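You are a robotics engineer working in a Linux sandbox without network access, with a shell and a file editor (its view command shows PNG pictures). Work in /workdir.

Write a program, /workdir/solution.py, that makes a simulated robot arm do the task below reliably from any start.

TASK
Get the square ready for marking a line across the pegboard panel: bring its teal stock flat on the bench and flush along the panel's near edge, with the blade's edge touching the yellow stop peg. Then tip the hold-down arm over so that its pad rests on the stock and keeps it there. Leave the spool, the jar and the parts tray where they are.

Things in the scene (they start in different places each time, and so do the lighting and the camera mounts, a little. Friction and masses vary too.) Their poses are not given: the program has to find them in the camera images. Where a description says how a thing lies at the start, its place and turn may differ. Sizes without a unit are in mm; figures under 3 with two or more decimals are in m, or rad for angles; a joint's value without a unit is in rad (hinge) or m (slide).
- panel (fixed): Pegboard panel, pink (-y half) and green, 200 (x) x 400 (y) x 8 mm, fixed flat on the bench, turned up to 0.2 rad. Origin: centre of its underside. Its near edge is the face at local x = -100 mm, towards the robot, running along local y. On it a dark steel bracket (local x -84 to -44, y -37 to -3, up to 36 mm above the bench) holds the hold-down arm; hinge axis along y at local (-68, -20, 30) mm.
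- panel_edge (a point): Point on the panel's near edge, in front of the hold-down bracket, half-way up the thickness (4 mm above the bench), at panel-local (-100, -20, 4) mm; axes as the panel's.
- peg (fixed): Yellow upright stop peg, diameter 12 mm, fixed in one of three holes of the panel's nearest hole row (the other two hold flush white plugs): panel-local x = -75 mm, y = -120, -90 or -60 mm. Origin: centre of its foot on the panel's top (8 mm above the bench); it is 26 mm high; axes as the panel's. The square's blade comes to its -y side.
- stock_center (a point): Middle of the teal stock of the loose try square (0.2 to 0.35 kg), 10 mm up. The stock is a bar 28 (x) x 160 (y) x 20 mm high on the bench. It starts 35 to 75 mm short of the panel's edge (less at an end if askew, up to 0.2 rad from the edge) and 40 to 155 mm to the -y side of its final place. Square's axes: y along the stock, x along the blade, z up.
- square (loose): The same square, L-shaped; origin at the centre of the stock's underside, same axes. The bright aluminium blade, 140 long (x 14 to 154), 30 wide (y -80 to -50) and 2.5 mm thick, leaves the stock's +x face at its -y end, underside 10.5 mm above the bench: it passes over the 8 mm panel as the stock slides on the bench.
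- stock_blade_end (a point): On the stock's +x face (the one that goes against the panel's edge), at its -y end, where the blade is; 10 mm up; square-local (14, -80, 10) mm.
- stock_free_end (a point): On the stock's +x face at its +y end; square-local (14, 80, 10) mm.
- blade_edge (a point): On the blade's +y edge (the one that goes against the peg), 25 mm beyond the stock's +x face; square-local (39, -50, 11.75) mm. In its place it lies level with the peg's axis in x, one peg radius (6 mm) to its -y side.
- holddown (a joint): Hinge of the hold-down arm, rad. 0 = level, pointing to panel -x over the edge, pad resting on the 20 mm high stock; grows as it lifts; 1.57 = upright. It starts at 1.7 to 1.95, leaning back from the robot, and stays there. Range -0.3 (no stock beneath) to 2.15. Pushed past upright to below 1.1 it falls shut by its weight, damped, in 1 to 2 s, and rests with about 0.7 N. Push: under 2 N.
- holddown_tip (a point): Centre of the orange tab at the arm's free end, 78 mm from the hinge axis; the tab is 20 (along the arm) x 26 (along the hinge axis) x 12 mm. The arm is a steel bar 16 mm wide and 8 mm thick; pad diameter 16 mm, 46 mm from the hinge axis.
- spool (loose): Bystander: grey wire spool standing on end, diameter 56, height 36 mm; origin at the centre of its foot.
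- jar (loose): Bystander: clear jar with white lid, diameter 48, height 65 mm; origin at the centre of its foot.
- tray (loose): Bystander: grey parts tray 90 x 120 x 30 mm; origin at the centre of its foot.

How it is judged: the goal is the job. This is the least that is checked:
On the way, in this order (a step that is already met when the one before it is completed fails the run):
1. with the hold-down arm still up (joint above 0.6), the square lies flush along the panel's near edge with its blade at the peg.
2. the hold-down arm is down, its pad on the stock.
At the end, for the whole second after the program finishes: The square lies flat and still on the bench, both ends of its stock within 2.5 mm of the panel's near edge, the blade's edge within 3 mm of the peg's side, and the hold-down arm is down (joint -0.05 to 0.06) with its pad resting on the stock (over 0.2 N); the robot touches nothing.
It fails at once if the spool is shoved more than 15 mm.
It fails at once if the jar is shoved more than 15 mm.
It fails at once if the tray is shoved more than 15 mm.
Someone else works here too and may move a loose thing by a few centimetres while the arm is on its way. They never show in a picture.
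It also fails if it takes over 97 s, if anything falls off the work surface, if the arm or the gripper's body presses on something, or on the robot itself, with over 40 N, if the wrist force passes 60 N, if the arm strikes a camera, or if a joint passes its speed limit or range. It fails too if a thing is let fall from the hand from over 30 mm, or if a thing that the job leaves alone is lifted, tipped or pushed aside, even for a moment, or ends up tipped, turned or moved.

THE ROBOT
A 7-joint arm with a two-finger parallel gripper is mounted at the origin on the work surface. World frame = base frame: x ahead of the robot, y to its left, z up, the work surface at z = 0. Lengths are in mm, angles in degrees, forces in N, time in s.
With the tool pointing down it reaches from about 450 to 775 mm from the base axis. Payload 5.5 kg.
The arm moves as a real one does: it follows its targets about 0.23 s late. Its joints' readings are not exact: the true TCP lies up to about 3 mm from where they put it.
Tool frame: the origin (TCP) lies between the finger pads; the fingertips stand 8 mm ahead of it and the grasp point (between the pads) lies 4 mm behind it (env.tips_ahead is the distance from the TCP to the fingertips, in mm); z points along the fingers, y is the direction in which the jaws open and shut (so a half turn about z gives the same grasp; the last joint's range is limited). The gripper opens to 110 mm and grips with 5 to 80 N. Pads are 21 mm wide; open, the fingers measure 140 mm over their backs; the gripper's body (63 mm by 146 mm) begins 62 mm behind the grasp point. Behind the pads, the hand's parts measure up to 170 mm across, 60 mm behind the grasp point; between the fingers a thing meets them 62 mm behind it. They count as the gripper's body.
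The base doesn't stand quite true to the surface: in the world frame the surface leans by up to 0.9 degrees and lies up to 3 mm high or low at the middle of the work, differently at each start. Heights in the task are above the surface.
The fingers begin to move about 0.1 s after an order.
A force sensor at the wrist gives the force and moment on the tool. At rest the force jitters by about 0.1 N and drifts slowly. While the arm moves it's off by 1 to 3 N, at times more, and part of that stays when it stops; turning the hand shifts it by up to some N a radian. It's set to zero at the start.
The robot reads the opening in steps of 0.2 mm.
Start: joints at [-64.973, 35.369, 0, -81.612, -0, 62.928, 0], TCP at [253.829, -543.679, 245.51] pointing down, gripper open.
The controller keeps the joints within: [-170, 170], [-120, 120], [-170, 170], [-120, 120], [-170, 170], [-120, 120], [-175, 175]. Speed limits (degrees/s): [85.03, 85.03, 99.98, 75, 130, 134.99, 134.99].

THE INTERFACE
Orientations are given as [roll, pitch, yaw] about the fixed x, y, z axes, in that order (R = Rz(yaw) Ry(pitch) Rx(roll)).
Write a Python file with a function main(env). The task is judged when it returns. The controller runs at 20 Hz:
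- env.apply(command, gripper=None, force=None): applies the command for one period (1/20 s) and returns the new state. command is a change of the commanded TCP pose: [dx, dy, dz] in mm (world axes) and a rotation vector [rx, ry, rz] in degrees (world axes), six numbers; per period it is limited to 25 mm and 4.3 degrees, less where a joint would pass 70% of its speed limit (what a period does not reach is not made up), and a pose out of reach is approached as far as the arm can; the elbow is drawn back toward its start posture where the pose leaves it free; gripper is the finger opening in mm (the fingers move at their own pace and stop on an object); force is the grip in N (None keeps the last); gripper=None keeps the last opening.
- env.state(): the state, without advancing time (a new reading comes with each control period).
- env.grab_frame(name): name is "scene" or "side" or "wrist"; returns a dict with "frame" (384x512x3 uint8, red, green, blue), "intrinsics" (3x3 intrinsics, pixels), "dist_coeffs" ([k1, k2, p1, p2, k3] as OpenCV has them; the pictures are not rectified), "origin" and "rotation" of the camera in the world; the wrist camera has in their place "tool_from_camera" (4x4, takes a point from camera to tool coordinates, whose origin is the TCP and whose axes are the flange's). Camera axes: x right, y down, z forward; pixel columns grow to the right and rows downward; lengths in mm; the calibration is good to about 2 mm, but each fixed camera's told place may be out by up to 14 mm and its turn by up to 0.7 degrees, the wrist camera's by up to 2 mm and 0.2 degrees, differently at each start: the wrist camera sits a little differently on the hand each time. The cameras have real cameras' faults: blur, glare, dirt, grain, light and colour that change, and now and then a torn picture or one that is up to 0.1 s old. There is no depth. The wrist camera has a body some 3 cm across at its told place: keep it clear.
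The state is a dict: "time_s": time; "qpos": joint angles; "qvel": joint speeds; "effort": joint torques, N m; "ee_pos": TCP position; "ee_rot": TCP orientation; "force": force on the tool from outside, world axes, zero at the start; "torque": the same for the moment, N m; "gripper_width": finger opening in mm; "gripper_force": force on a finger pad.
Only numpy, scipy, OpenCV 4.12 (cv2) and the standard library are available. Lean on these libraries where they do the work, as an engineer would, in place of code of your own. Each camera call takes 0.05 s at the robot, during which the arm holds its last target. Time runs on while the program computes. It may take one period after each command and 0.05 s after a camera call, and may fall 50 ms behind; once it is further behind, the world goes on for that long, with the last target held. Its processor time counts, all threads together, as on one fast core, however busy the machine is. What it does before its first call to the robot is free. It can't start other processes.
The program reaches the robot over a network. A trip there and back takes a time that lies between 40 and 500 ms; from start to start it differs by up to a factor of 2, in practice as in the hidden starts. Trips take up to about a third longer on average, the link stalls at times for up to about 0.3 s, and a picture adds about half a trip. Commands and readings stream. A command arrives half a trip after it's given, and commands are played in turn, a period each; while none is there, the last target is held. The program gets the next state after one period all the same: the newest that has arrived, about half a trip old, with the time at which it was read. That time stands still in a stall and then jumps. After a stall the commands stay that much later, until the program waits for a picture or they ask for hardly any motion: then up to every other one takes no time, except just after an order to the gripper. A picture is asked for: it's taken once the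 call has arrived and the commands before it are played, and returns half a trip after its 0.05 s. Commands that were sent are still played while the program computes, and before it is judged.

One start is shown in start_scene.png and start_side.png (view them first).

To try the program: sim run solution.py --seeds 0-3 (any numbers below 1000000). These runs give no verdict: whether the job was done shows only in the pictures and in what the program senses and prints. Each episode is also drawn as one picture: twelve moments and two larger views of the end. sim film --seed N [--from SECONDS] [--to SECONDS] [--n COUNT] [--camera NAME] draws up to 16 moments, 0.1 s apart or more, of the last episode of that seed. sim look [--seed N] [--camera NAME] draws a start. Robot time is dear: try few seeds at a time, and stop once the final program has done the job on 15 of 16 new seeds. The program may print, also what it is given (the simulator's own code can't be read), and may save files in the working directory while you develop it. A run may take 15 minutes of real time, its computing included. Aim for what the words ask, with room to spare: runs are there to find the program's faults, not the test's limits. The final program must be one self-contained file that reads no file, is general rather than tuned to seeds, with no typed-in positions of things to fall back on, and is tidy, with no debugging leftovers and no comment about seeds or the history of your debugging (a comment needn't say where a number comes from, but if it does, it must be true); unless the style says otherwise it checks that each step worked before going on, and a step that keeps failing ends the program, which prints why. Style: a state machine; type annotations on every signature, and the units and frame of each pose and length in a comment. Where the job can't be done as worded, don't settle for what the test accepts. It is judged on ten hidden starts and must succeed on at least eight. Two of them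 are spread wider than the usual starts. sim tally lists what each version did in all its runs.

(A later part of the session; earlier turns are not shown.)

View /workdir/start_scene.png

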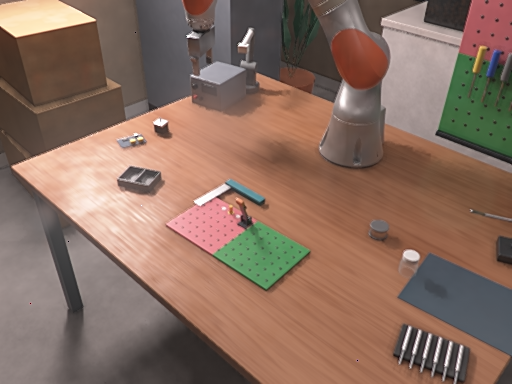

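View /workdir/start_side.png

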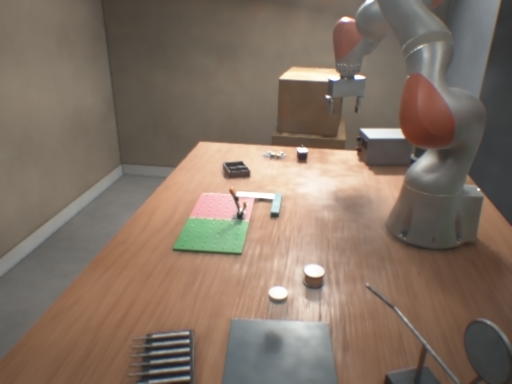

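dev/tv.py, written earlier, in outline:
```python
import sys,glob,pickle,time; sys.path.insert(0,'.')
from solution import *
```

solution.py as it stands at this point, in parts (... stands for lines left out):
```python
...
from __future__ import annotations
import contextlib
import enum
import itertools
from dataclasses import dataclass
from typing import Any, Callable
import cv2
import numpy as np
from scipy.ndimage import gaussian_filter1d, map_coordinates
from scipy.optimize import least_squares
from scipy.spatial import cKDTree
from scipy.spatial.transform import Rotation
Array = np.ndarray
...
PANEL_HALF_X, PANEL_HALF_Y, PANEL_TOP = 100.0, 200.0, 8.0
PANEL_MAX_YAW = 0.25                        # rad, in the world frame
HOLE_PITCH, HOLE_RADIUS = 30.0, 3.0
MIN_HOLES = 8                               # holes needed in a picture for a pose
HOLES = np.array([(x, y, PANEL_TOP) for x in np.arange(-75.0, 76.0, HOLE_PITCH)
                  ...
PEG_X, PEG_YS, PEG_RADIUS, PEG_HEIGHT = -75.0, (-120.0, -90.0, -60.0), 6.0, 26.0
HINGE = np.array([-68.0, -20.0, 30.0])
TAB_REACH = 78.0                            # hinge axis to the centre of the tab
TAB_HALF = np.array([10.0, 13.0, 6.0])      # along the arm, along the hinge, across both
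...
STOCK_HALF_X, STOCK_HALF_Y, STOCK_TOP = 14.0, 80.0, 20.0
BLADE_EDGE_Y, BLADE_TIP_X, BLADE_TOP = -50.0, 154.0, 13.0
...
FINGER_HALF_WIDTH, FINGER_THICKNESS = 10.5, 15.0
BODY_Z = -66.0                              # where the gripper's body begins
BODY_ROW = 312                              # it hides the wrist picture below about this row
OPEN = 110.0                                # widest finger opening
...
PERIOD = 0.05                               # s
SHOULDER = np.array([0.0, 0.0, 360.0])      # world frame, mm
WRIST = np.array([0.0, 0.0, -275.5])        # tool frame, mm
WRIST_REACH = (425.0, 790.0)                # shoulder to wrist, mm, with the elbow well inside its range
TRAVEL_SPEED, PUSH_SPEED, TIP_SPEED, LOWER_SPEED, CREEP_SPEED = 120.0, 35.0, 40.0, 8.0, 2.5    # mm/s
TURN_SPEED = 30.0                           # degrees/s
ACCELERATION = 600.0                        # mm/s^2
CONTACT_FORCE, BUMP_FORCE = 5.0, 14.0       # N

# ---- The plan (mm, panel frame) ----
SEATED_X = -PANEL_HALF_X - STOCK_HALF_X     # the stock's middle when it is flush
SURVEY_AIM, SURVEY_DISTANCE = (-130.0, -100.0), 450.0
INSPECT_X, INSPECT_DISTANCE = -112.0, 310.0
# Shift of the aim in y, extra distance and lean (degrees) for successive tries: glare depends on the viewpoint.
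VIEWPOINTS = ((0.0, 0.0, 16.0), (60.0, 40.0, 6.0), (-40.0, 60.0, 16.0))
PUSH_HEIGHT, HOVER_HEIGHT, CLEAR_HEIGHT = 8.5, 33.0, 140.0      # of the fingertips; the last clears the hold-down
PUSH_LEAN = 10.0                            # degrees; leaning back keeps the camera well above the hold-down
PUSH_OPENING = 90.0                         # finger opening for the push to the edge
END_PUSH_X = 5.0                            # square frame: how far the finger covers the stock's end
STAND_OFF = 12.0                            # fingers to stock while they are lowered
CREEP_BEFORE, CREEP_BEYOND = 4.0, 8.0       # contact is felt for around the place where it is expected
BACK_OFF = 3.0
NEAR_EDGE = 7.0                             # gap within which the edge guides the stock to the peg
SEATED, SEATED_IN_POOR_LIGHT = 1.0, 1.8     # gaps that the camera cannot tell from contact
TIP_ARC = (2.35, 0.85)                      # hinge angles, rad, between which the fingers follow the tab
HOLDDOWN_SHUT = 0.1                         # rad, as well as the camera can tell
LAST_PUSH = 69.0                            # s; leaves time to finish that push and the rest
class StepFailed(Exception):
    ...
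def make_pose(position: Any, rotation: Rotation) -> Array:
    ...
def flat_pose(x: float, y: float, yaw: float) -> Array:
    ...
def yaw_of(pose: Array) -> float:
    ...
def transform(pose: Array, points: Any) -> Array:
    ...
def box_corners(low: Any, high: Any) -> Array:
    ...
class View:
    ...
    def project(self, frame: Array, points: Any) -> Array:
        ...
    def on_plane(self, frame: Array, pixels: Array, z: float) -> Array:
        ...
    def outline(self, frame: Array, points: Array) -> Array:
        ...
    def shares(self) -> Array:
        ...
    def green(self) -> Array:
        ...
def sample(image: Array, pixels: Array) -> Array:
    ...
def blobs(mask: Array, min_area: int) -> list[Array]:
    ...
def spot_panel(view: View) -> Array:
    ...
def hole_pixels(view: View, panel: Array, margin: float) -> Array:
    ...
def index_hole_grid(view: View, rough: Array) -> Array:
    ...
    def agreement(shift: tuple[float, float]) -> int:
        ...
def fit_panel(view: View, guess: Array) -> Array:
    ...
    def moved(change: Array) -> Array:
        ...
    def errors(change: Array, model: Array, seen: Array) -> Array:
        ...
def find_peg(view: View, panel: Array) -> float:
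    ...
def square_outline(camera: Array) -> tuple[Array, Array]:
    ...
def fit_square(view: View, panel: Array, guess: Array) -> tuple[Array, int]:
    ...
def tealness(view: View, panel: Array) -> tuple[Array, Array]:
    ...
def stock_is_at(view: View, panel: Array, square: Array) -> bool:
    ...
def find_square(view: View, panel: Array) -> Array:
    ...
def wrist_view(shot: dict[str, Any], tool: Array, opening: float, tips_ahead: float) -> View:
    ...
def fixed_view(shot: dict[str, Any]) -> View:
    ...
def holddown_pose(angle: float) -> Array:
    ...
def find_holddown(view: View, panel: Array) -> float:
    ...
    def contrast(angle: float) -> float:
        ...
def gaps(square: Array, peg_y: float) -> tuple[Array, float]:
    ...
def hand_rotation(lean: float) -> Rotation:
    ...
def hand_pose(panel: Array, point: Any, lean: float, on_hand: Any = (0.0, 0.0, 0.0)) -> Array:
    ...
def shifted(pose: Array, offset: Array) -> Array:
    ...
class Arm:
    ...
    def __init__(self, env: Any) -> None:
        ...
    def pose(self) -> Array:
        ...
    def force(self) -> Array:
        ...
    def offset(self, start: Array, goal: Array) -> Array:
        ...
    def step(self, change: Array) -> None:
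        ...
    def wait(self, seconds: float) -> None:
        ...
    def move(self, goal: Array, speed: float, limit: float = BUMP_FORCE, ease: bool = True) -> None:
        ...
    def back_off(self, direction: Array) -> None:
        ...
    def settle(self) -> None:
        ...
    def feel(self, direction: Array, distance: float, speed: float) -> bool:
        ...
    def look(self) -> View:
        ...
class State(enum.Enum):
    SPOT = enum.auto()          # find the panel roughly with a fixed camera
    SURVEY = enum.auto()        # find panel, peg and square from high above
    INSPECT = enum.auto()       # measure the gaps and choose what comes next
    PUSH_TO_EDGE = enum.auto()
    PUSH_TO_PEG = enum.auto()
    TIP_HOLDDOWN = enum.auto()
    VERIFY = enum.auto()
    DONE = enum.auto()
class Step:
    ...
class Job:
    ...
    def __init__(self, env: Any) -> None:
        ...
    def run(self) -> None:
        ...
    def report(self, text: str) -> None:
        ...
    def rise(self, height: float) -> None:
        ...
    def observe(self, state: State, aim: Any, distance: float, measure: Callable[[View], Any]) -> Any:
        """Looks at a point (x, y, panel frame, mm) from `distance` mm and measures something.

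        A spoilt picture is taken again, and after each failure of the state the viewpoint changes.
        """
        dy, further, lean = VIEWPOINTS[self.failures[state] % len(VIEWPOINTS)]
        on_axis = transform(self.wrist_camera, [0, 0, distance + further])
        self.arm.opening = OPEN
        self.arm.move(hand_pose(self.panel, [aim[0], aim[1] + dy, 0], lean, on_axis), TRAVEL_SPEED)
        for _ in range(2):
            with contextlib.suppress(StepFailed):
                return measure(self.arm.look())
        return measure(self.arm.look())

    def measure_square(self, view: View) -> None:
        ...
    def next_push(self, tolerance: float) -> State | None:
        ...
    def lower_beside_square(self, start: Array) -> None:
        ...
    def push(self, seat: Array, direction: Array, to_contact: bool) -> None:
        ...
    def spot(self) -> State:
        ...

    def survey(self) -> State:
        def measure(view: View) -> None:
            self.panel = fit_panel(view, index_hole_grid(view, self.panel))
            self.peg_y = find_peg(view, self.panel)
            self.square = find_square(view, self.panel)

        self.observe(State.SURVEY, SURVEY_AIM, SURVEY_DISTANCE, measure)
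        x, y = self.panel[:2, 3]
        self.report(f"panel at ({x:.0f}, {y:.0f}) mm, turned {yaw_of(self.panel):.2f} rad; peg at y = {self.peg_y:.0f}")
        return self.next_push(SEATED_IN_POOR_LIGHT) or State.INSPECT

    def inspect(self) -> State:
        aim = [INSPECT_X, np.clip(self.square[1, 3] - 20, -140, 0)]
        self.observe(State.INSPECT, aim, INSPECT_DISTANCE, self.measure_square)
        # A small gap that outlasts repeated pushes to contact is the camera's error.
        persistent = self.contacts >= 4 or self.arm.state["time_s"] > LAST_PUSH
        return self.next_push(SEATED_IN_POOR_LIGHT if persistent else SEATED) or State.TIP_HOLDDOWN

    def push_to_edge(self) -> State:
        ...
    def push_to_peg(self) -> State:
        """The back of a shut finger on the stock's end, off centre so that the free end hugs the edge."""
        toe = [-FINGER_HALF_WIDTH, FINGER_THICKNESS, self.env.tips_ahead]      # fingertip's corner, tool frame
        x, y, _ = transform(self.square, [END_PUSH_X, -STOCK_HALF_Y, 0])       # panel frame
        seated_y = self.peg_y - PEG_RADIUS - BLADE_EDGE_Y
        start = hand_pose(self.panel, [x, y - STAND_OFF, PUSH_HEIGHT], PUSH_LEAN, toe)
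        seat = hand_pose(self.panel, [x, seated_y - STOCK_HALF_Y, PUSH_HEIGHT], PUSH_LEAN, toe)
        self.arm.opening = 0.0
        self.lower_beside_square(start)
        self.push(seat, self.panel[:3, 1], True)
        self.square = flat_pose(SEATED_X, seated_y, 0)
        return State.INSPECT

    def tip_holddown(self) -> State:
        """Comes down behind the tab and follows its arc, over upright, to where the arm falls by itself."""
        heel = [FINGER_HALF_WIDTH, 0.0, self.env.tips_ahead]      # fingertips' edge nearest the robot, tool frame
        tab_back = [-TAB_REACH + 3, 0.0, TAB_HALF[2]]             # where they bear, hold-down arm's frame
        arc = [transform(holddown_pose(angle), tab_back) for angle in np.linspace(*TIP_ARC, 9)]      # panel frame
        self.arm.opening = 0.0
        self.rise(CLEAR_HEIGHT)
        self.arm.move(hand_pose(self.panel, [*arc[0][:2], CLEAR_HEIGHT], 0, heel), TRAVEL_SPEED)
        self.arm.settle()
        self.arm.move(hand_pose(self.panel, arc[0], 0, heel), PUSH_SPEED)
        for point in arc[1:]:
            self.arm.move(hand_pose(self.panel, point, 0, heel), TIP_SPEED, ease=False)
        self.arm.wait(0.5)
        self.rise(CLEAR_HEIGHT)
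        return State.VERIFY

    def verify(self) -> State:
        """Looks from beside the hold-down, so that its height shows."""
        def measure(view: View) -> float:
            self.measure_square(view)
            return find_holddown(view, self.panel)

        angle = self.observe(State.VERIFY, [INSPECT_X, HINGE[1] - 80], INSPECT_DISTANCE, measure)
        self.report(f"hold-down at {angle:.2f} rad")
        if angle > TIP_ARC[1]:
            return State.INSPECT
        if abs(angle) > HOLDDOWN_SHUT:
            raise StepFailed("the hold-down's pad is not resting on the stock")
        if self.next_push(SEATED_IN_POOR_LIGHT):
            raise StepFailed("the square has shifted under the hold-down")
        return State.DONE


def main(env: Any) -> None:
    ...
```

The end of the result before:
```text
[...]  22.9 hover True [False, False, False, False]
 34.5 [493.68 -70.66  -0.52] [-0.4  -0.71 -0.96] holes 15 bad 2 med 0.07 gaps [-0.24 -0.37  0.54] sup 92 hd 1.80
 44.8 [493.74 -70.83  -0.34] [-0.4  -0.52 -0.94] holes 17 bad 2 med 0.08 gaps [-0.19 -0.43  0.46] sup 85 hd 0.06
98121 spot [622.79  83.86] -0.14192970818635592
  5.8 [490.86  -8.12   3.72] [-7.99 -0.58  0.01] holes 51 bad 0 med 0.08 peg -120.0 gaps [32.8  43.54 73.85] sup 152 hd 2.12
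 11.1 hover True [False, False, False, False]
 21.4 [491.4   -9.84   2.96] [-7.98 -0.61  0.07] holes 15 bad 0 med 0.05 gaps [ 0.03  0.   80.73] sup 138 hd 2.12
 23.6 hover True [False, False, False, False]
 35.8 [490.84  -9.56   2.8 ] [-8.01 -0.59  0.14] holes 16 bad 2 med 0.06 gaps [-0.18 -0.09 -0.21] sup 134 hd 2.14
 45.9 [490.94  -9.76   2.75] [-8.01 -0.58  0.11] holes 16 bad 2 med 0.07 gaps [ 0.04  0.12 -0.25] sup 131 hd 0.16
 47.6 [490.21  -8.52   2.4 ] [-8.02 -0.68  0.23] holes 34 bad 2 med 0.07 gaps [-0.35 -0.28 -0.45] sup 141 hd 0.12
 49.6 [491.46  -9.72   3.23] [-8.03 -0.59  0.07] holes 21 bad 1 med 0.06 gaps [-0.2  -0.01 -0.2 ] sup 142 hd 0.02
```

```bash
cd /workdir; cat > dev/h.py <<'E'
import sys; sys.path.insert(0,'dev'); from tv import *
rows=[]
for k in sys.argv[1:]:
    r,vs=views(k); ims=[]
    for t,v in vs:
        if v.camera[2,3]<240: continue
        if v.camera[2,3]>400: r=index_hole_grid(v,r)
        r=fit_panel(v,r); a=find_holddown(v,r); im=v.rgb.copy(); im=np.clip(im*(120/im.mean()),0,255).astype(np.uint8)
        im=cv2.resize(im,None,fx=2,fy=2)
        c=np.array([-78.,0,0])
        for an,col in ((a,(0,0,255)),(0,(0,255,0))):
            p=v.project(r@holddown_pose(an),box_corners(c-TAB_HALF,c+TAB_HALF))*2+.5
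            cv2.polylines(im,[cv2.convexHull(p.round().astype(np.int32))],True,col)
        ims.append(cv2.putText(im[:600,:600].copy(),'%.1f %.2f'%(t,a),(5,590),0,.8,(255,255,255),2))
    rows+=ims
while len(rows)%3: rows.append(rows[0]*0)
cv2.imwrite('dev/m.png',np.vstack([np.hstack(rows[i:i+3]) for i in range(0,len(rows),3)])[...,::-1])
E
python3 dev/h.py 98121
```

View /workdir/dev/m.png

View /workdir/pics/film_11_12.png

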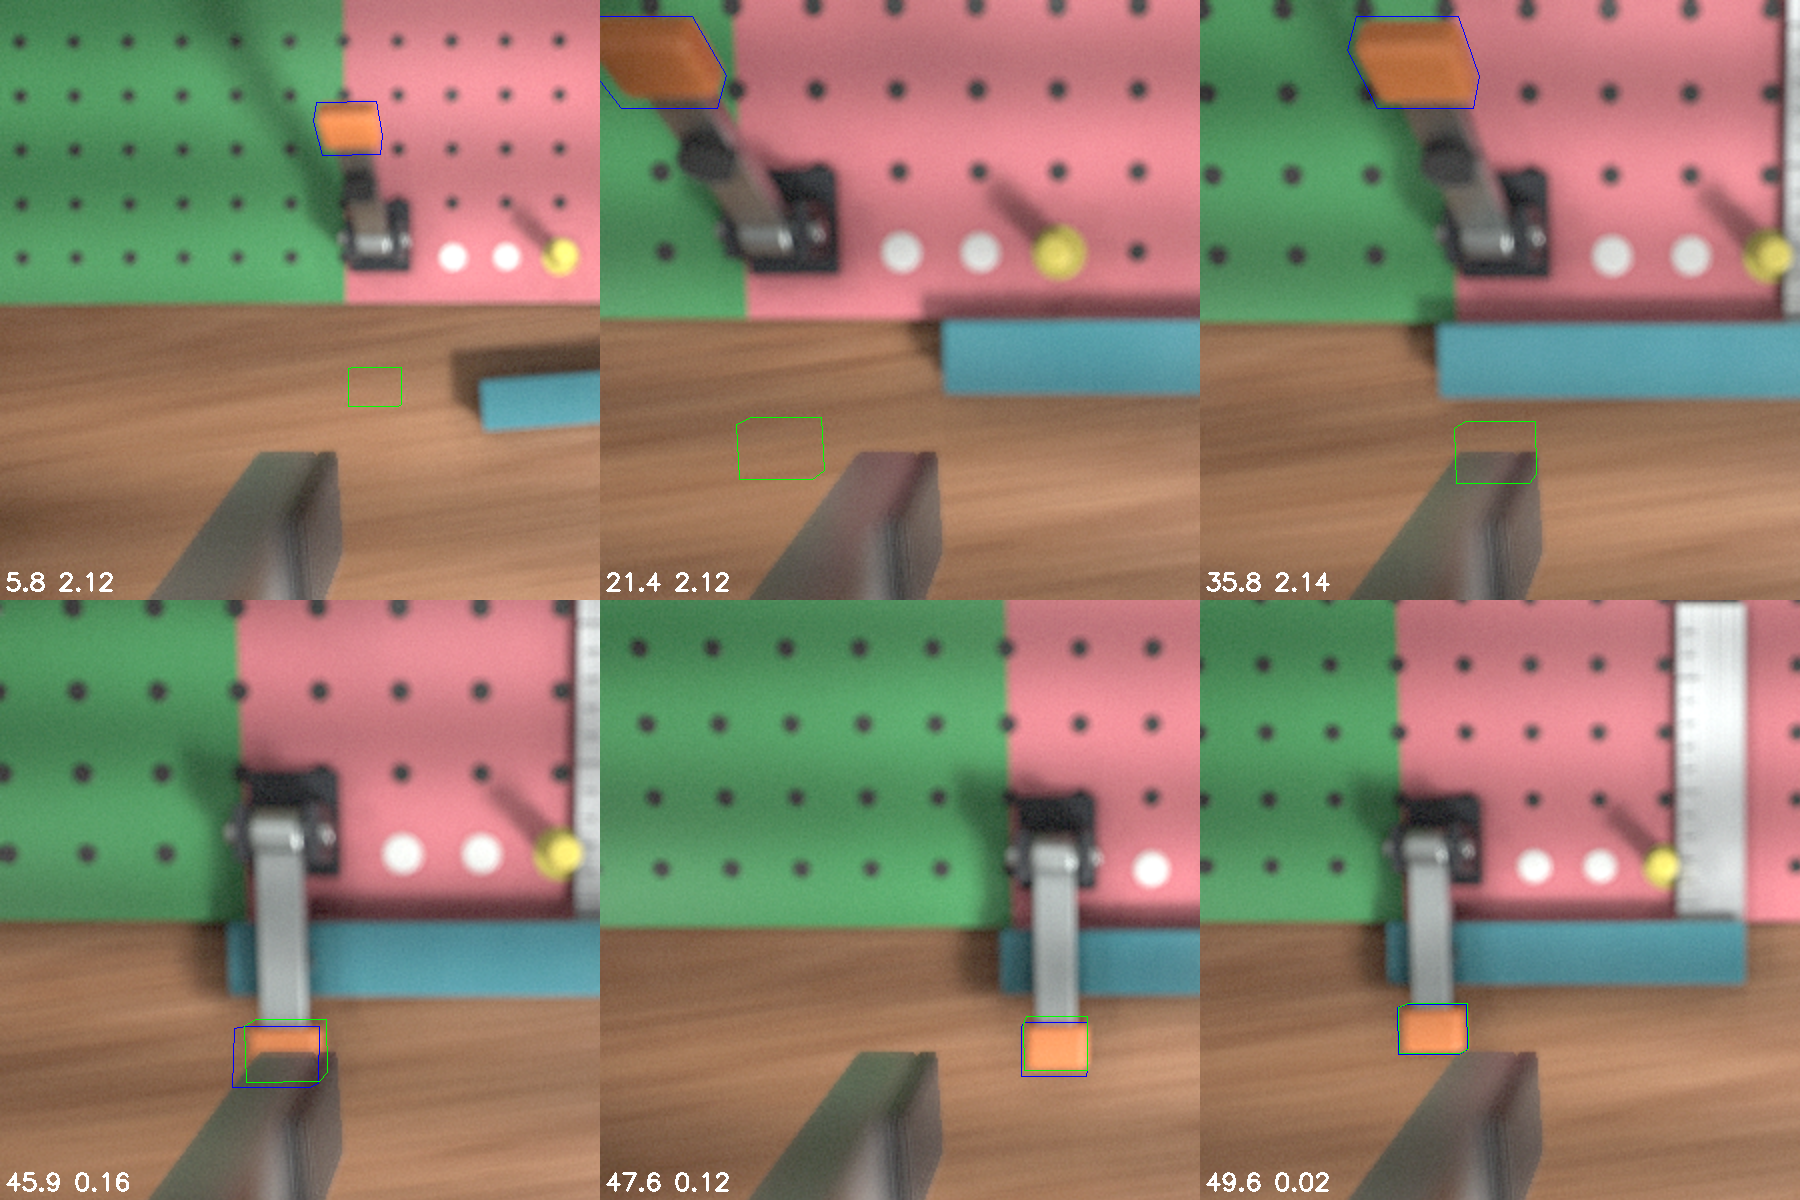

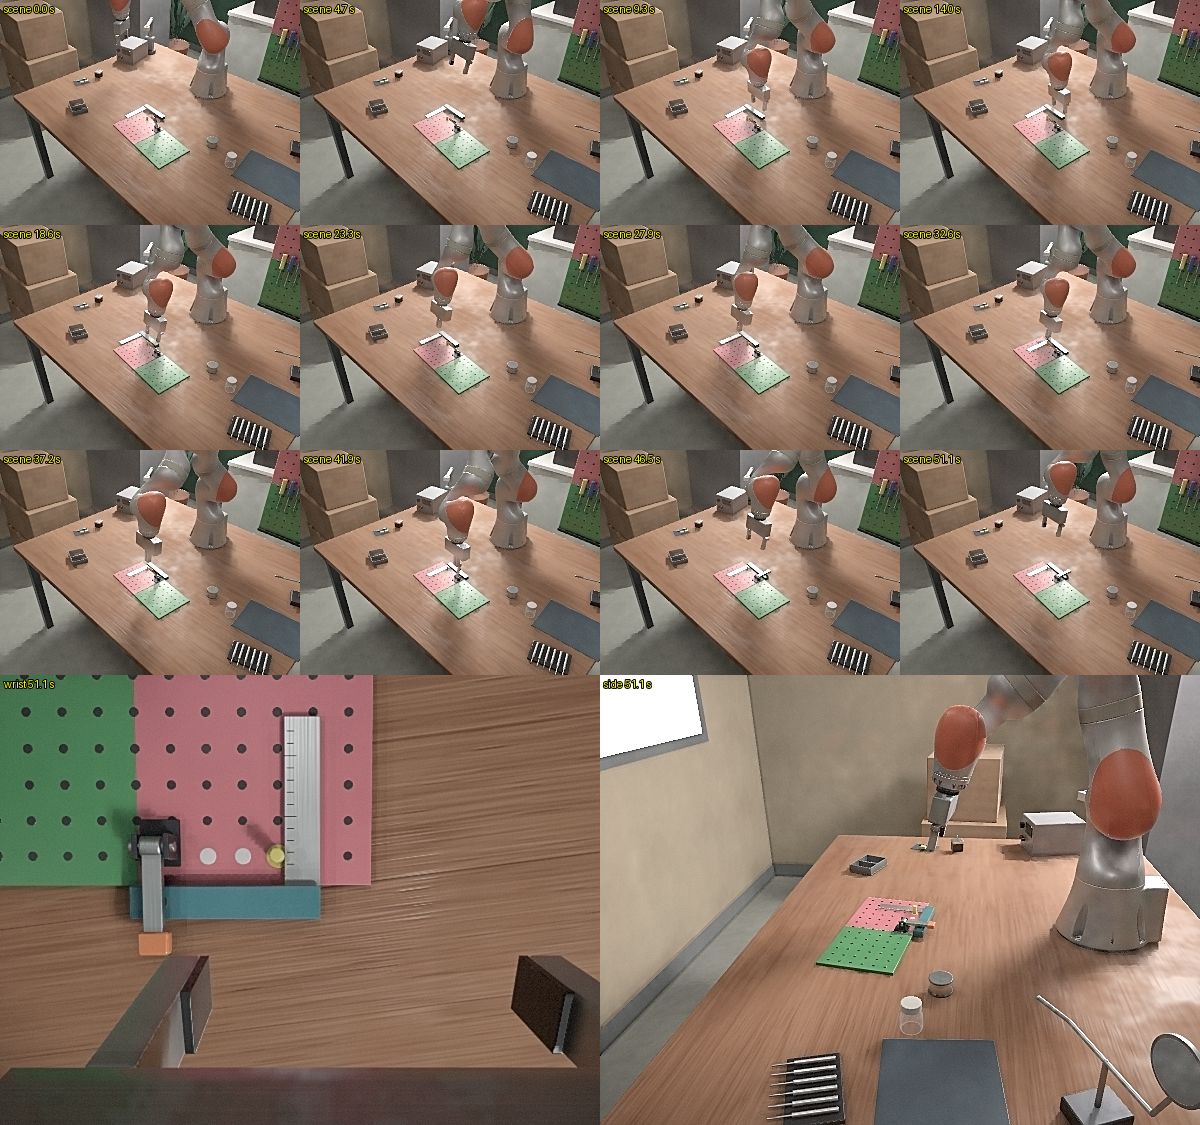

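```bash
cd /workdir; python3 - <<'E'
s=open('solution.py').read()
def rep(a,b):
    global s
    assert s.count(a)==1,(a,s.count(a)); s=s.replace(a,b)
rep("""        self.arm.opening = OPEN
        self.arm.move(hand_pose(self.panel, [aim""","""        self.arm.move(hand_pose(self.panel, [aim""")
rep("""        self.observe(State.SURVEY,""","""        self.arm.opening = OPEN
        self.observe(State.SURVEY,""")
rep("""        self.observe(State.INSPECT,""","""        self.arm.opening = OPEN
        self.observe(State.INSPECT,""")
rep("(60.0, 40.0, 6.0), (-40.0, 60.0, 16.0)","(30.0, 40.0, 6.0), (-40.0, 60.0, 16.0)")
rep("HINGE[1] - 80]","HINGE[1] - 90]")
rep("Looks from beside the hold-down, so that its height shows.","Looks from beside the hold-down, so that its height shows; shut fingers leave the tab in view.")
rep("""        self.arm.opening = 0.0
        self.rise(CLEAR_HEIGHT)
        self.arm.move(hand_pose(self.panel, [*arc[0][:2], CLEAR_HEIGHT], 0, heel), TRAVEL_SPEED)
        self.arm.settle()
        self.arm.move(hand_pose(self.panel, arc[0], 0, heel), PUSH_SPEED)
        for point in arc[1:]:""","""        entry = arc[0] + [STAND_OFF, 0, 0]
        self.arm.opening = 0.0
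        self.rise(CLEAR_HEIGHT)
        self.arm.move(hand_pose(self.panel, [*entry[:2], CLEAR_HEIGHT], 0, heel), TRAVEL_SPEED)
        self.arm.settle()
        self.arm.move(hand_pose(self.panel, entry, 0, heel), PUSH_SPEED)
        for point in arc:""")
open('solution.py','w').write(s)
E
cat solution.py dev/hook.py > dev/run.py
# one run with a falsified survey, to exercise the "square was moved" recovery
cat solution.py dev/hook.py > dev/run2.py; cat >> dev/run2.py <<'E'
_pe=Job.push_to_edge
def _fake(self):
    if self.tries[State.PUSH_TO_EDGE]==1: self.square=flat_pose(25,-15,0)@self.square
    return _pe(self)
Job.push_to_edge=_fake
E
for s in 28 38 32; do sim run dev/run.py --seeds $s > dev/o_$s.txt & done; sim run dev/run2.py --seeds 16 > dev/o_16.txt; wait; cat dev/o_*.txt; rm dev/o_*
```

```text
seed 16: ran (55.73 s, 0.48 s of it while the program computed)
  peaks (forces smoothed over 0.04 s; joint_speed as a share of its limit): {'wrist_N': 14.9, 'joint_speed': 0.61}
  printed:
    [  5.9 s] panel at (707, -17) mm, turned -0.07 rad; peg at y = -120
    [  5.9 s] gaps: blade end 54.0, free end 82.7, peg 52.0 mm
    [  9.5 s] PUSH_TO_EDGE failed: the square is no longer where it was seen
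    [ 13.0 s] panel at (707, -17) mm, turned -0.07 rad; peg at y = -120
    [ 13.0 s] gaps: blade end 53.9, free end 83.1, peg 52.0 mm
    [ 28.2 s] gaps: blade end 0.2, free end 0.4, peg 76.8 mm
    [ 43.4 s] gaps: blade end 0.3, free end 0.4, peg -0.1 mm
    [ 54.2 s] hold-down at -0.04 rad
    [ 54.2 s] gaps: blade end 0.3, free end 0.4, peg -0.0 mm
    [ 54.2 s] done: the square is seated and held down
    log 31837
seed 16 drawn, picture: /workdir/pics/film_16_16.png
1 run
seed 28: ran (47.72 s, 0.42 s of it while the program computed)
  peaks (forces smoothed over 0.04 s; joint_speed as a share of its limit): {'wrist_N': 10.32, 'joint_speed': 0.63}
  printed:
    [  6.2 s] panel at (665, 101) mm, turned -0.20 rad; peg at y = -60
    [  6.2 s] gaps: blade end 54.6, free end 44.3, peg 158.6 mm
    [ 19.4 s] gaps: blade end -0.1, free end -0.3, peg 152.9 mm
    [ 35.8 s] gaps: blade end -0.3, free end -0.3, peg 0.5 mm
    [ 46.2 s] hold-down at 0.00 rad
    [ 46.2 s] gaps: blade end -0.3, free end -0.5, peg 0.5 mm
    [ 46.2 s] done: the square is seated and held down
    log 92337
seed 28 drawn, picture: /workdir/pics/film_15_28.png
1 run
seed 32: ran (53.54 s, 0.4 s of it while the program computed)
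  peaks (forces smoothed over 0.04 s; joint_speed as a share of its limit): {'wrist_N': 10.6, 'joint_speed': 0.59}
  printed:
    [  9.4 s] panel at (617, 235) mm, turned -0.08 rad; peg at y = -90
    [  9.4 s] gaps: blade end 64.7, free end 71.6, peg 116.6 mm
    [ 25.9 s] gaps: blade end -0.3, free end -0.2, peg 122.9 mm
    [ 41.5 s] gaps: blade end -0.4, free end -0.1, peg 0.2 mm
    [ 52.1 s] hold-down at -0.02 rad
    [ 52.1 s] gaps: blade end -0.4, free end -0.2, peg 0.4 mm
    [ 52.1 s] done: the square is seated and held down
    log 23683
seed 32 drawn, picture: /workdir/pics/film_17_32.png
1 run
seed 38: ran (48.63 s, 0.45 s of it while the program computed)
  peaks (forces smoothed over 0.04 s; joint_speed as a share of its limit): {'wrist_N': 16.91, 'joint_speed': 0.61}
  printed:
    [  6.6 s] panel at (660, 196) mm, turned 0.04 rad; peg at y = -120
    [  6.6 s] gaps: blade end 57.6, free end 59.4, peg 80.5 mm
    [ 21.2 s] gaps: blade end 0.4, free end 0.5, peg 82.5 mm
    [ 36.2 s] gaps: blade end 0.1, free end 0.6, peg -0.0 mm
    [ 47.1 s] hold-down at 0.00 rad
    [ 47.1 s] gaps: blade end 0.1, free end 0.5, peg -0.1 mm
    [ 47.1 s] done: the square is seated and held down
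    log 84615
seed 38 drawn, picture: /workdir/pics/film_18_38.png
1 run
```

```bash
cd /workdir; python3 - <<'E'
import pickle,cv2,numpy as np
for k in (31837,92337,23683,84615):
    log,p=pickle.load(open(f'dev/r_{k}.pkl','rb'))
    F=np.array([np.linalg.norm(s['force']) for _,_,s in log]); t=np.array([s['time_s'] for _,_,s in log])
    print(k,[(int(a),round(F[(t>=a)&(t<a+1)].max(),1).item()) for a in range(1,int(t[-1])) if ((t>=a)&(t<a+1)).any() and F[(t>=a)&(t<a+1)].max()>3.5], 'q4 min',min(s['qpos'][3] for _,_,s in log).round(1))
ims=[cv2.imread(f'pics/{f}.png')[675:,:600] for f in ('film_16_16','film_15_28','film_17_32','film_18_38','film_12_24','film_13_35')]
cv2.imwrite('dev/m.png',np.vstack([np.hstack(ims[:3]),np.hstack(ims[3:])]))
E
cat solution.py | head -330
```

View /workdir/dev/m.png

```text
31837 [(25, 15.6), (40, 12.5)] q4 min -114.2
92337 [(16, 11.3), (32, 10.1)] q4 min -119.3
23683 [(3, 6.2), (22, 6.5), (23, 11.3), (38, 10.0)] q4 min -119.8
84615 [(17, 4.7), (18, 17.0), (33, 9.3)] q4 min -118.5
"""Seat a try square against a pegboard panel's edge and stop peg, then close the hold-down on it.

The square is slid, never lifted: two spread fingers push the stock to the edge, the back of the
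shut fingers pushes it along the edge to the peg. Each push ends on felt contact and is checked
with the wrist camera, which measures the square against the panel's hole grid.

Lengths are in mm, forces in N, times in s; angles are in rad unless marked as degrees. A pose is
a 4x4 matrix. Frames: world (robot base), tool (TCP), panel and square (as the task defines them).
"""
from __future__ import annotations

import contextlib
import enum
import itertools
from dataclasses import dataclass
from typing import Any, Callable

import cv2
import numpy as np
from scipy.ndimage import gaussian_filter1d, map_coordinates
from scipy.optimize import least_squares
from scipy.spatial import cKDTree
from scipy.spatial.transform import Rotation

Array = np.ndarray

# ---- The parts (mm) ----
# Panel frame.
PANEL_HALF_X, PANEL_HALF_Y, PANEL_TOP = 100.0, 200.0, 8.0
PANEL_MAX_YAW = 0.25                        # rad, in the world frame
HOLE_PITCH, HOLE_RADIUS = 30.0, 3.0
MIN_HOLES = 8                               # holes needed in a picture for a pose
HOLES = np.array([(x, y, PANEL_TOP) for x in np.arange(-75.0, 76.0, HOLE_PITCH)
                  for y in np.arange(-180.0, 181.0, HOLE_PITCH)])
PEG_X, PEG_YS, PEG_RADIUS, PEG_HEIGHT = -75.0, (-120.0, -90.0, -60.0), 6.0, 26.0
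HINGE = np.array([-68.0, -20.0, 30.0])
TAB_REACH = 78.0                            # hinge axis to the centre of the tab
TAB_HALF = np.array([10.0, 13.0, 6.0])      # along the arm, along the hinge, across both
# Square frame.
STOCK_HALF_X, STOCK_HALF_Y, STOCK_TOP = 14.0, 80.0, 20.0
BLADE_EDGE_Y, BLADE_TIP_X, BLADE_TOP = -50.0, 154.0, 13.0

# ---- The hand (mm, tool frame) ----
FINGER_HALF_WIDTH, FINGER_THICKNESS = 10.5, 15.0
BODY_Z = -66.0                              # where the gripper's body begins
BODY_ROW = 312                              # it hides the wrist picture below about this row
OPEN = 110.0                                # widest finger opening

# ---- The arm ----
PERIOD = 0.05                               # s
SHOULDER = np.array([0.0, 0.0, 360.0])      # world frame, mm
WRIST = np.array([0.0, 0.0, -275.5])        # tool frame, mm
WRIST_REACH = (425.0, 790.0)                # shoulder to wrist, mm, with the elbow well inside its range
TRAVEL_SPEED, PUSH_SPEED, TIP_SPEED, LOWER_SPEED, CREEP_SPEED = 120.0, 35.0, 40.0, 8.0, 2.5    # mm/s
TURN_SPEED = 30.0                           # degrees/s
ACCELERATION = 600.0                        # mm/s^2
CONTACT_FORCE, BUMP_FORCE = 5.0, 14.0       # N

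# ---- The plan (mm, panel frame) ----
SEATED_X = -PANEL_HALF_X - STOCK_HALF_X     # the stock's middle when it is flush
SURVEY_AIM, SURVEY_DISTANCE = (-130.0, -100.0), 450.0
INSPECT_X, INSPECT_DISTANCE = -112.0, 310.0
# Shift of the aim in y, extra distance and lean (degrees) for successive tries: glare depends on the viewpoint.
VIEWPOINTS = ((0.0, 0.0, 16.0), (30.0, 40.0, 6.0), (-40.0, 60.0, 16.0))
PUSH_HEIGHT, HOVER_HEIGHT, CLEAR_HEIGHT = 8.5, 33.0, 140.0      # of the fingertips; the last clears the hold-down
PUSH_LEAN = 10.0                            # degrees; leaning back keeps the camera well above the hold-down
PUSH_OPENING = 90.0                         # finger opening for the push to the edge
END_PUSH_X = 5.0                            # square frame: how far the finger covers the stock's end
STAND_OFF = 12.0                            # fingers to stock while they are lowered
CREEP_BEFORE, CREEP_BEYOND = 4.0, 8.0       # contact is felt for around the place where it is expected
BACK_OFF = 3.0
NEAR_EDGE = 7.0                             # gap within which the edge guides the stock to the peg
SEATED, SEATED_IN_POOR_LIGHT = 1.0, 1.8     # gaps that the camera cannot tell from contact
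TIP_ARC = (2.35, 0.85)                      # hinge angles, rad, between which the fingers follow the tab
HOLDDOWN_SHUT = 0.1                         # rad, as well as the camera can tell
LAST_PUSH = 69.0                            # s; leaves time to finish that push and the rest


class StepFailed(Exception):
    """A step did not have its effect; the message says why."""


# ---------------------------------------------------------------- geometry

def make_pose(position: Any, rotation: Rotation) -> Array:
    """4x4 pose from a position (mm) and a rotation, both in the parent frame."""
    pose = np.eye(4)
    pose[:3, :3], pose[:3, 3] = rotation.as_matrix(), position
    return pose


def flat_pose(x: float, y: float, yaw: float) -> Array:
    """Pose in the parent frame's z = 0 plane; x, y in mm, yaw in rad."""
    return make_pose([x, y, 0.0], Rotation.from_euler("z", yaw))


def yaw_of(pose: Array) -> float:
    """Turn of a pose about its parent frame's z axis, rad."""
    return float(np.arctan2(pose[1, 0], pose[0, 0]))


def transform(pose: Array, points: Any) -> Array:
    """Takes points (mm) from the pose's own frame to its parent frame."""
    return np.asarray(points, float) @ pose[:3, :3].T + pose[:3, 3]


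def box_corners(low: Any, high: Any) -> Array:
    """The eight corners of an axis-aligned box, in the frame and unit of its bounds."""
    return np.array(list(itertools.product(*zip(low, high))), float)


# ---------------------------------------------------------------- perception

@dataclass
class View:
    """One picture and the camera that took it."""
    rgb: Array
    intrinsics: Array       # 3x3, pixels
    camera: Array           # pose of the camera, world frame, mm
    clear: Array            # True where the hand does not hide the scene

    def project(self, frame: Array, points: Any) -> Array:
        """Pixels of points (mm) given in `frame`, a pose in the world frame."""
        rays = transform(np.linalg.inv(self.camera) @ frame, points) @ self.intrinsics.T
        return rays[..., :2] / rays[..., 2:]

    def on_plane(self, frame: Array, pixels: Array, z: float) -> Array:
        """(x, y) in `frame` (mm) where the pixels' rays meet that frame's plane at height z."""
        camera = np.linalg.inv(frame) @ self.camera
        rays = np.c_[pixels, np.ones(len(pixels))] @ (camera[:3, :3] @ np.linalg.inv(self.intrinsics)).T
        return camera[:2, 3] + rays[:, :2] * (z - camera[2, 3]) / rays[:, 2:]

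    def outline(self, frame: Array, points: Array) -> Array:
        """Mask of the convex body spanned by points (mm, in `frame`)."""
        mask = np.zeros(self.rgb.shape[:2], np.uint8)
        cv2.fillConvexPoly(mask, cv2.convexHull(np.round(self.project(frame, points)).astype(np.int32)), 1)
        return mask > 0

    def shares(self) -> Array:
        """Red, green and blue as shares of their sum, smoothed: colour regardless of brightness."""
        rgb = cv2.GaussianBlur(self.rgb.astype(np.float32), (0, 0), 1.2)
        return np.moveaxis(rgb / (rgb.sum(axis=2, keepdims=True) + 20), 2, 0)

    def green(self) -> Array:
        """Mask of the pixels in which green outweighs both red and blue (which leaves out teal)."""
        red, green, blue = self.shares()
        return (green > red + 0.01) & (green - blue > 0.3 * (green - red) + 0.01) & self.clear


def sample(image: Array, pixels: Array) -> Array:
    """Bilinear samples of a one-channel image at (column, row) positions; 0 outside it."""
    return map_coordinates(image, [pixels[..., 1], pixels[..., 0]], order=1, output=float)


def blobs(mask: Array, min_area: int) -> list[Array]:
    """Pixel lists (column, row) of a mask's connected regions, largest first."""
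    opened = cv2.morphologyEx(mask.astype(np.uint8), cv2.MORPH_OPEN, np.ones((3, 3), np.uint8))
    _, labels, stats, _ = cv2.connectedComponentsWithStats(opened)
    order = 1 + np.argsort(-stats[1:, cv2.CC_STAT_AREA])
    return [np.argwhere(labels == i)[:, ::-1].astype(float) for i in order[:8]
            if stats[i, cv2.CC_STAT_AREA] >= min_area]


def spot_panel(view: View) -> Array:
    """Rough panel pose (world frame, mm) from a fixed camera: the bench patch most like its green half."""
    best, best_misfit = None, 150.0         # mm by which the patch's sides are off, summed
    for pixels in blobs(view.green(), 200):
        centre, size, angle = cv2.minAreaRect(view.on_plane(np.eye(4), pixels, PANEL_TOP).astype(np.float32))
        misfit = np.abs(np.subtract(size, PANEL_HALF_Y)).sum()
        if misfit < best_misfit and centre[0] > 0 and np.hypot(*centre) < WRIST_REACH[1] + PANEL_HALF_Y:
            yaw = np.clip(np.radians((angle + 45) % 90 - 45), -PANEL_MAX_YAW, PANEL_MAX_YAW)
            best, best_misfit = flat_pose(*centre, yaw) @ flat_pose(0, -PANEL_HALF_Y / 2, 0), misfit
    if best is None:
        raise StepFailed("the panel is not in the fixed camera's picture")
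    return best


def hole_pixels(view: View, panel: Array, margin: float) -> Array:
    """Centres (pixels) of round dark spots within `margin` mm of the panel (pose in the world frame)."""
    radius = HOLE_RADIUS * view.intrinsics[0, 0] / (view.camera[2, 3] - panel[2, 3])
    grey = np.log(view.rgb.astype(np.float32).mean(axis=2) + 10)
    smooth = cv2.GaussianBlur(grey, (0, 0), 0.6 * radius)
    darkness = cv2.GaussianBlur(grey, (0, 0), 1.5 * radius) - smooth
    peaks = (darkness == cv2.dilate(darkness, np.ones((7, 7), np.uint8))) & (darkness > 0.015)
    pixels = np.argwhere(peaks)[:, ::-1].astype(float)

    # A hole is darker than a ring around it, and that ring is even.
    turn = np.linspace(0, 2 * np.pi, 16, endpoint=False)
    rings = pixels[:, None] + (2 * radius + 2) * np.c_[np.cos(turn), np.sin(turn)]
    around = sample(smooth, rings)
    depth = around.mean(axis=1) - sample(smooth, pixels)
    keep = (depth > 0.08) & (around.std(axis=1) < 0.25 * depth)
    keep &= sample(view.clear.astype(np.float32), rings).min(axis=1) > 0.99
    keep &= np.all(np.abs(view.on_plane(panel, pixels, PANEL_TOP)) < np.add([PANEL_HALF_X, PANEL_HALF_Y], margin), axis=1)
    pixels = pixels[keep]
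    if len(pixels) < MIN_HOLES:
        raise StepFailed("too few of the panel's holes are in view")
    for axis in np.eye(2):      # vertex of the parabola through each peak
        before, at, after = (sample(darkness, pixels + k * axis) for k in (-1, 0, 1))
        pixels += np.outer(0.5 * (after - before) / np.maximum(2 * at - before - after, 1e-6), axis).clip(-1, 1)
    return pixels


def index_hole_grid(view: View, rough: Array) -> Array:
    """Improves a rough panel pose (world frame, mm) until each hole seen is nearest its true place."""
    holes = view.on_plane(rough, hole_pixels(view, rough, 60.0), PANEL_TOP)
    steps = (holes[:, None] - holes[None]).reshape(-1, 2) @ [1, 1j]
    steps = steps[np.abs(np.abs(steps) - HOLE_PITCH) < 4]
    if len(steps) < MIN_HOLES:
        raise StepFailed("the spots on the panel form no grid")
    turn = flat_pose(0, 0, np.angle(np.sum(steps ** 4)) / 4)
    offsets = holes @ turn[:2, :2] - HOLES[0, :2]
    phase = np.angle(np.exp(2j * np.pi * offsets / HOLE_PITCH).sum(axis=0)) * HOLE_PITCH / (2 * np.pi)
    grid = rough @ turn @ flat_pose(*phase, 0)

    # The grid repeats: the green half decides by how many whole pitches it is off.
    rows, columns = np.nonzero(view.clear[::4, ::4])
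    green = view.green()[4 * rows, 4 * columns]
    points = view.on_plane(grid, 4.0 * np.c_[columns, rows], PANEL_TOP)
    if green.sum() < 100:
        raise StepFailed("the panel's green half is not in view")

    def agreement(shift: tuple[float, float]) -> int:
        x, y = (points - shift).T
        inside = (np.abs(x) < PANEL_HALF_X) & (y > 0) & (y < PANEL_HALF_Y)
        return int(3 * np.sum(inside & green) - np.sum(inside & ~green))      # glare can hide green

    return grid @ flat_pose(*max(itertools.product(HOLE_PITCH * np.arange(-3, 4), repeat=2), key=agreement), 0)


def fit_panel(view: View, guess: Array) -> Array:
    """Panel pose (world frame, mm) fitted to its holes; the guess must be within a third of a pitch."""
    pixels = hole_pixels(view, guess, 0.0)
    pose = guess

    def moved(change: Array) -> Array:
        return pose @ make_pose(change[:3], Rotation.from_rotvec(change[3:], degrees=True))

    def errors(change: Array, model: Array, seen: Array) -> Array:
        """Pixel errors, and a weak pull towards level for when the holes say little about the lean."""
        trial = moved(change)
        return np.r_[(view.project(trial, model) - seen).ravel(), 0.25 * np.degrees(trial[:2, 2])]

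    for gate in (12.0, 3.0, 1.0):       # mm on the panel
        distance, nearest = cKDTree(HOLES[:, :2]).query(view.on_plane(pose, pixels, PANEL_TOP))
        matched = distance < gate
        if matched.sum() < max(MIN_HOLES, 0.6 * len(pixels)):
            raise StepFailed("the holes seen do not fit the panel's grid")
        fit = least_squares(errors, np.zeros(6), loss="soft_l1", f_scale=0.4,
                            args=(HOLES[nearest[matched]], pixels[matched]))
        pose = moved(fit.x)
    return pose


def find_peg(view: View, panel: Array) -> float:
    """The peg's y (panel frame, mm): the one of its three places that is yellow."""
    red, green, blue = view.shares()
    yellow = np.minimum(red, green) - blue
    scores = []
    for y in PEG_YS:
        peg = box_corners([PEG_X - 3, y - 3, PANEL_TOP], [PEG_X + 3, y + 3, PANEL_TOP + PEG_HEIGHT])
        region = view.outline(panel, peg) & view.clear
        if not region.any():
            raise StepFailed("a place the peg may be in is out of view")
        scores.append(np.median(yellow[region]))
    if np.diff(np.sort(scores))[-1] < 0.04:
        raise StepFailed("cannot tell which hole the peg is in")
    return PEG_YS[int(np.argmax(scores))]


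def square_outline(camera: Array) -> tuple[Array, Array]:
    """Points (mm) on the square's silhouette and their outward normals.

    All in the square's frame, as is the camera's position. A side of the stock that faces
    the camera is left out: it lies in shade, so its outline is uncertain.
    """
    hx, hy = STOCK_HALF_X, STOCK_HALF_Y
    edges = [((-hx, -hy + 4), (-hx, hy - 4), (-1, 0), STOCK_TOP),
             ((hx, BLADE_EDGE_Y + 5), (hx, hy - 4), (1, 0), STOCK_TOP),
             ((-hx + 4, -hy), (hx - 4, -hy), (0, -1), STOCK_TOP),
             ((-hx + 4, hy), (hx - 4, hy), (0, 1), STOCK_TOP),
             ((hx + 6, -hy), (BLADE_TIP_X - 4, -hy), (0, -1), BLADE_TOP),
             ((hx + 6, BLADE_EDGE_Y), (BLADE_TIP_X - 4, BLADE_EDGE_Y), (0, 1), BLADE_TOP)]
    points, normals = [], []
    for start, end, normal, z in edges:
        facing = (camera[:2] - start) @ normal / (camera[2] - z)
        if z == STOCK_TOP and facing > 0.03:
            continue
        for xy in np.linspace(start, end, int(np.hypot(*np.subtract(end, start)) / 3) + 1):
            points.append([*xy, z])
            normals.append([*normal, 0.0])
    return np.array(points), np.array(normals)


def fit_square(view: View, panel: Array, guess: Array) -> tuple[Array, int]:
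    """Square pose (panel frame, mm) fitted to its edges, and how many edge points agree (0: no fit).

    The wide passes look for a rise in redness, which ignores shadows: bench and pink panel are
    redder than stock and blade. The narrow passes use linear light, in which blur shifts no edge.
    """
    red, green, _ = view.shares()
    redness = red - green
    light = np.moveaxis((view.rgb.astype(np.float32) / 255) ** 2.2, 2, 0)
    clear = view.clear.astype(np.float32)
    pose = guess
    for reach in (8.0, 4.0, 3.0, 2.0):      # mm searched to either side of each edge
        points, normals = square_outline((np.linalg.inv(panel @ pose) @ view.camera)[:3, 3])
        fixes_y = normals[:, 1] != 0
        offsets = np.arange(-reach - 2, reach + 2.01, 0.2)
        pixels = view.project(panel @ pose, points[:, None] + offsets[:, None] * normals[:, None])
        slopes = gaussian_filter1d(np.array([sample(image, pixels) for image in (redness, *light)]),
                                   5.0, order=1, mode="nearest")
        strength = slopes[0] if reach > 3 else np.linalg.norm(slopes[1:], axis=0)
        shift = offsets[strength.argmax(axis=1)]
        visible = sample(clear, pixels).min(axis=1) > 0.99
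        found = visible & (np.abs(shift) < reach) & (slopes[0].max(axis=1) > 0.0005)
        if min(np.sum(found & fixes_y), np.sum(found & ~fixes_y)) < 12:
            return pose, 0
        p, n = points[found], normals[found]
        design = np.c_[n[:, :2], p[:, 0] * n[:, 1] - p[:, 1] * n[:, 0]]     # edge shift per x, y, yaw
        fit = least_squares(lambda change: design @ change - shift[found], np.zeros(3),
                            loss="soft_l1", f_scale=reach / 4, x_scale=[1, 1, 0.01])
        pose = pose @ flat_pose(*fit.x)
    agree = np.zeros(len(points), bool)
    agree[found] = np.abs(fit.fun) < 1.2
    enough = all(np.sum(agree & group) >= max(12, 0.4 * np.sum(visible & group)) for group in (fixes_y, ~fixes_y))
    return pose, int(agree.sum()) if enough else 0


def tealness(view: View, panel: Array) -> tuple[Array, Array]:
```

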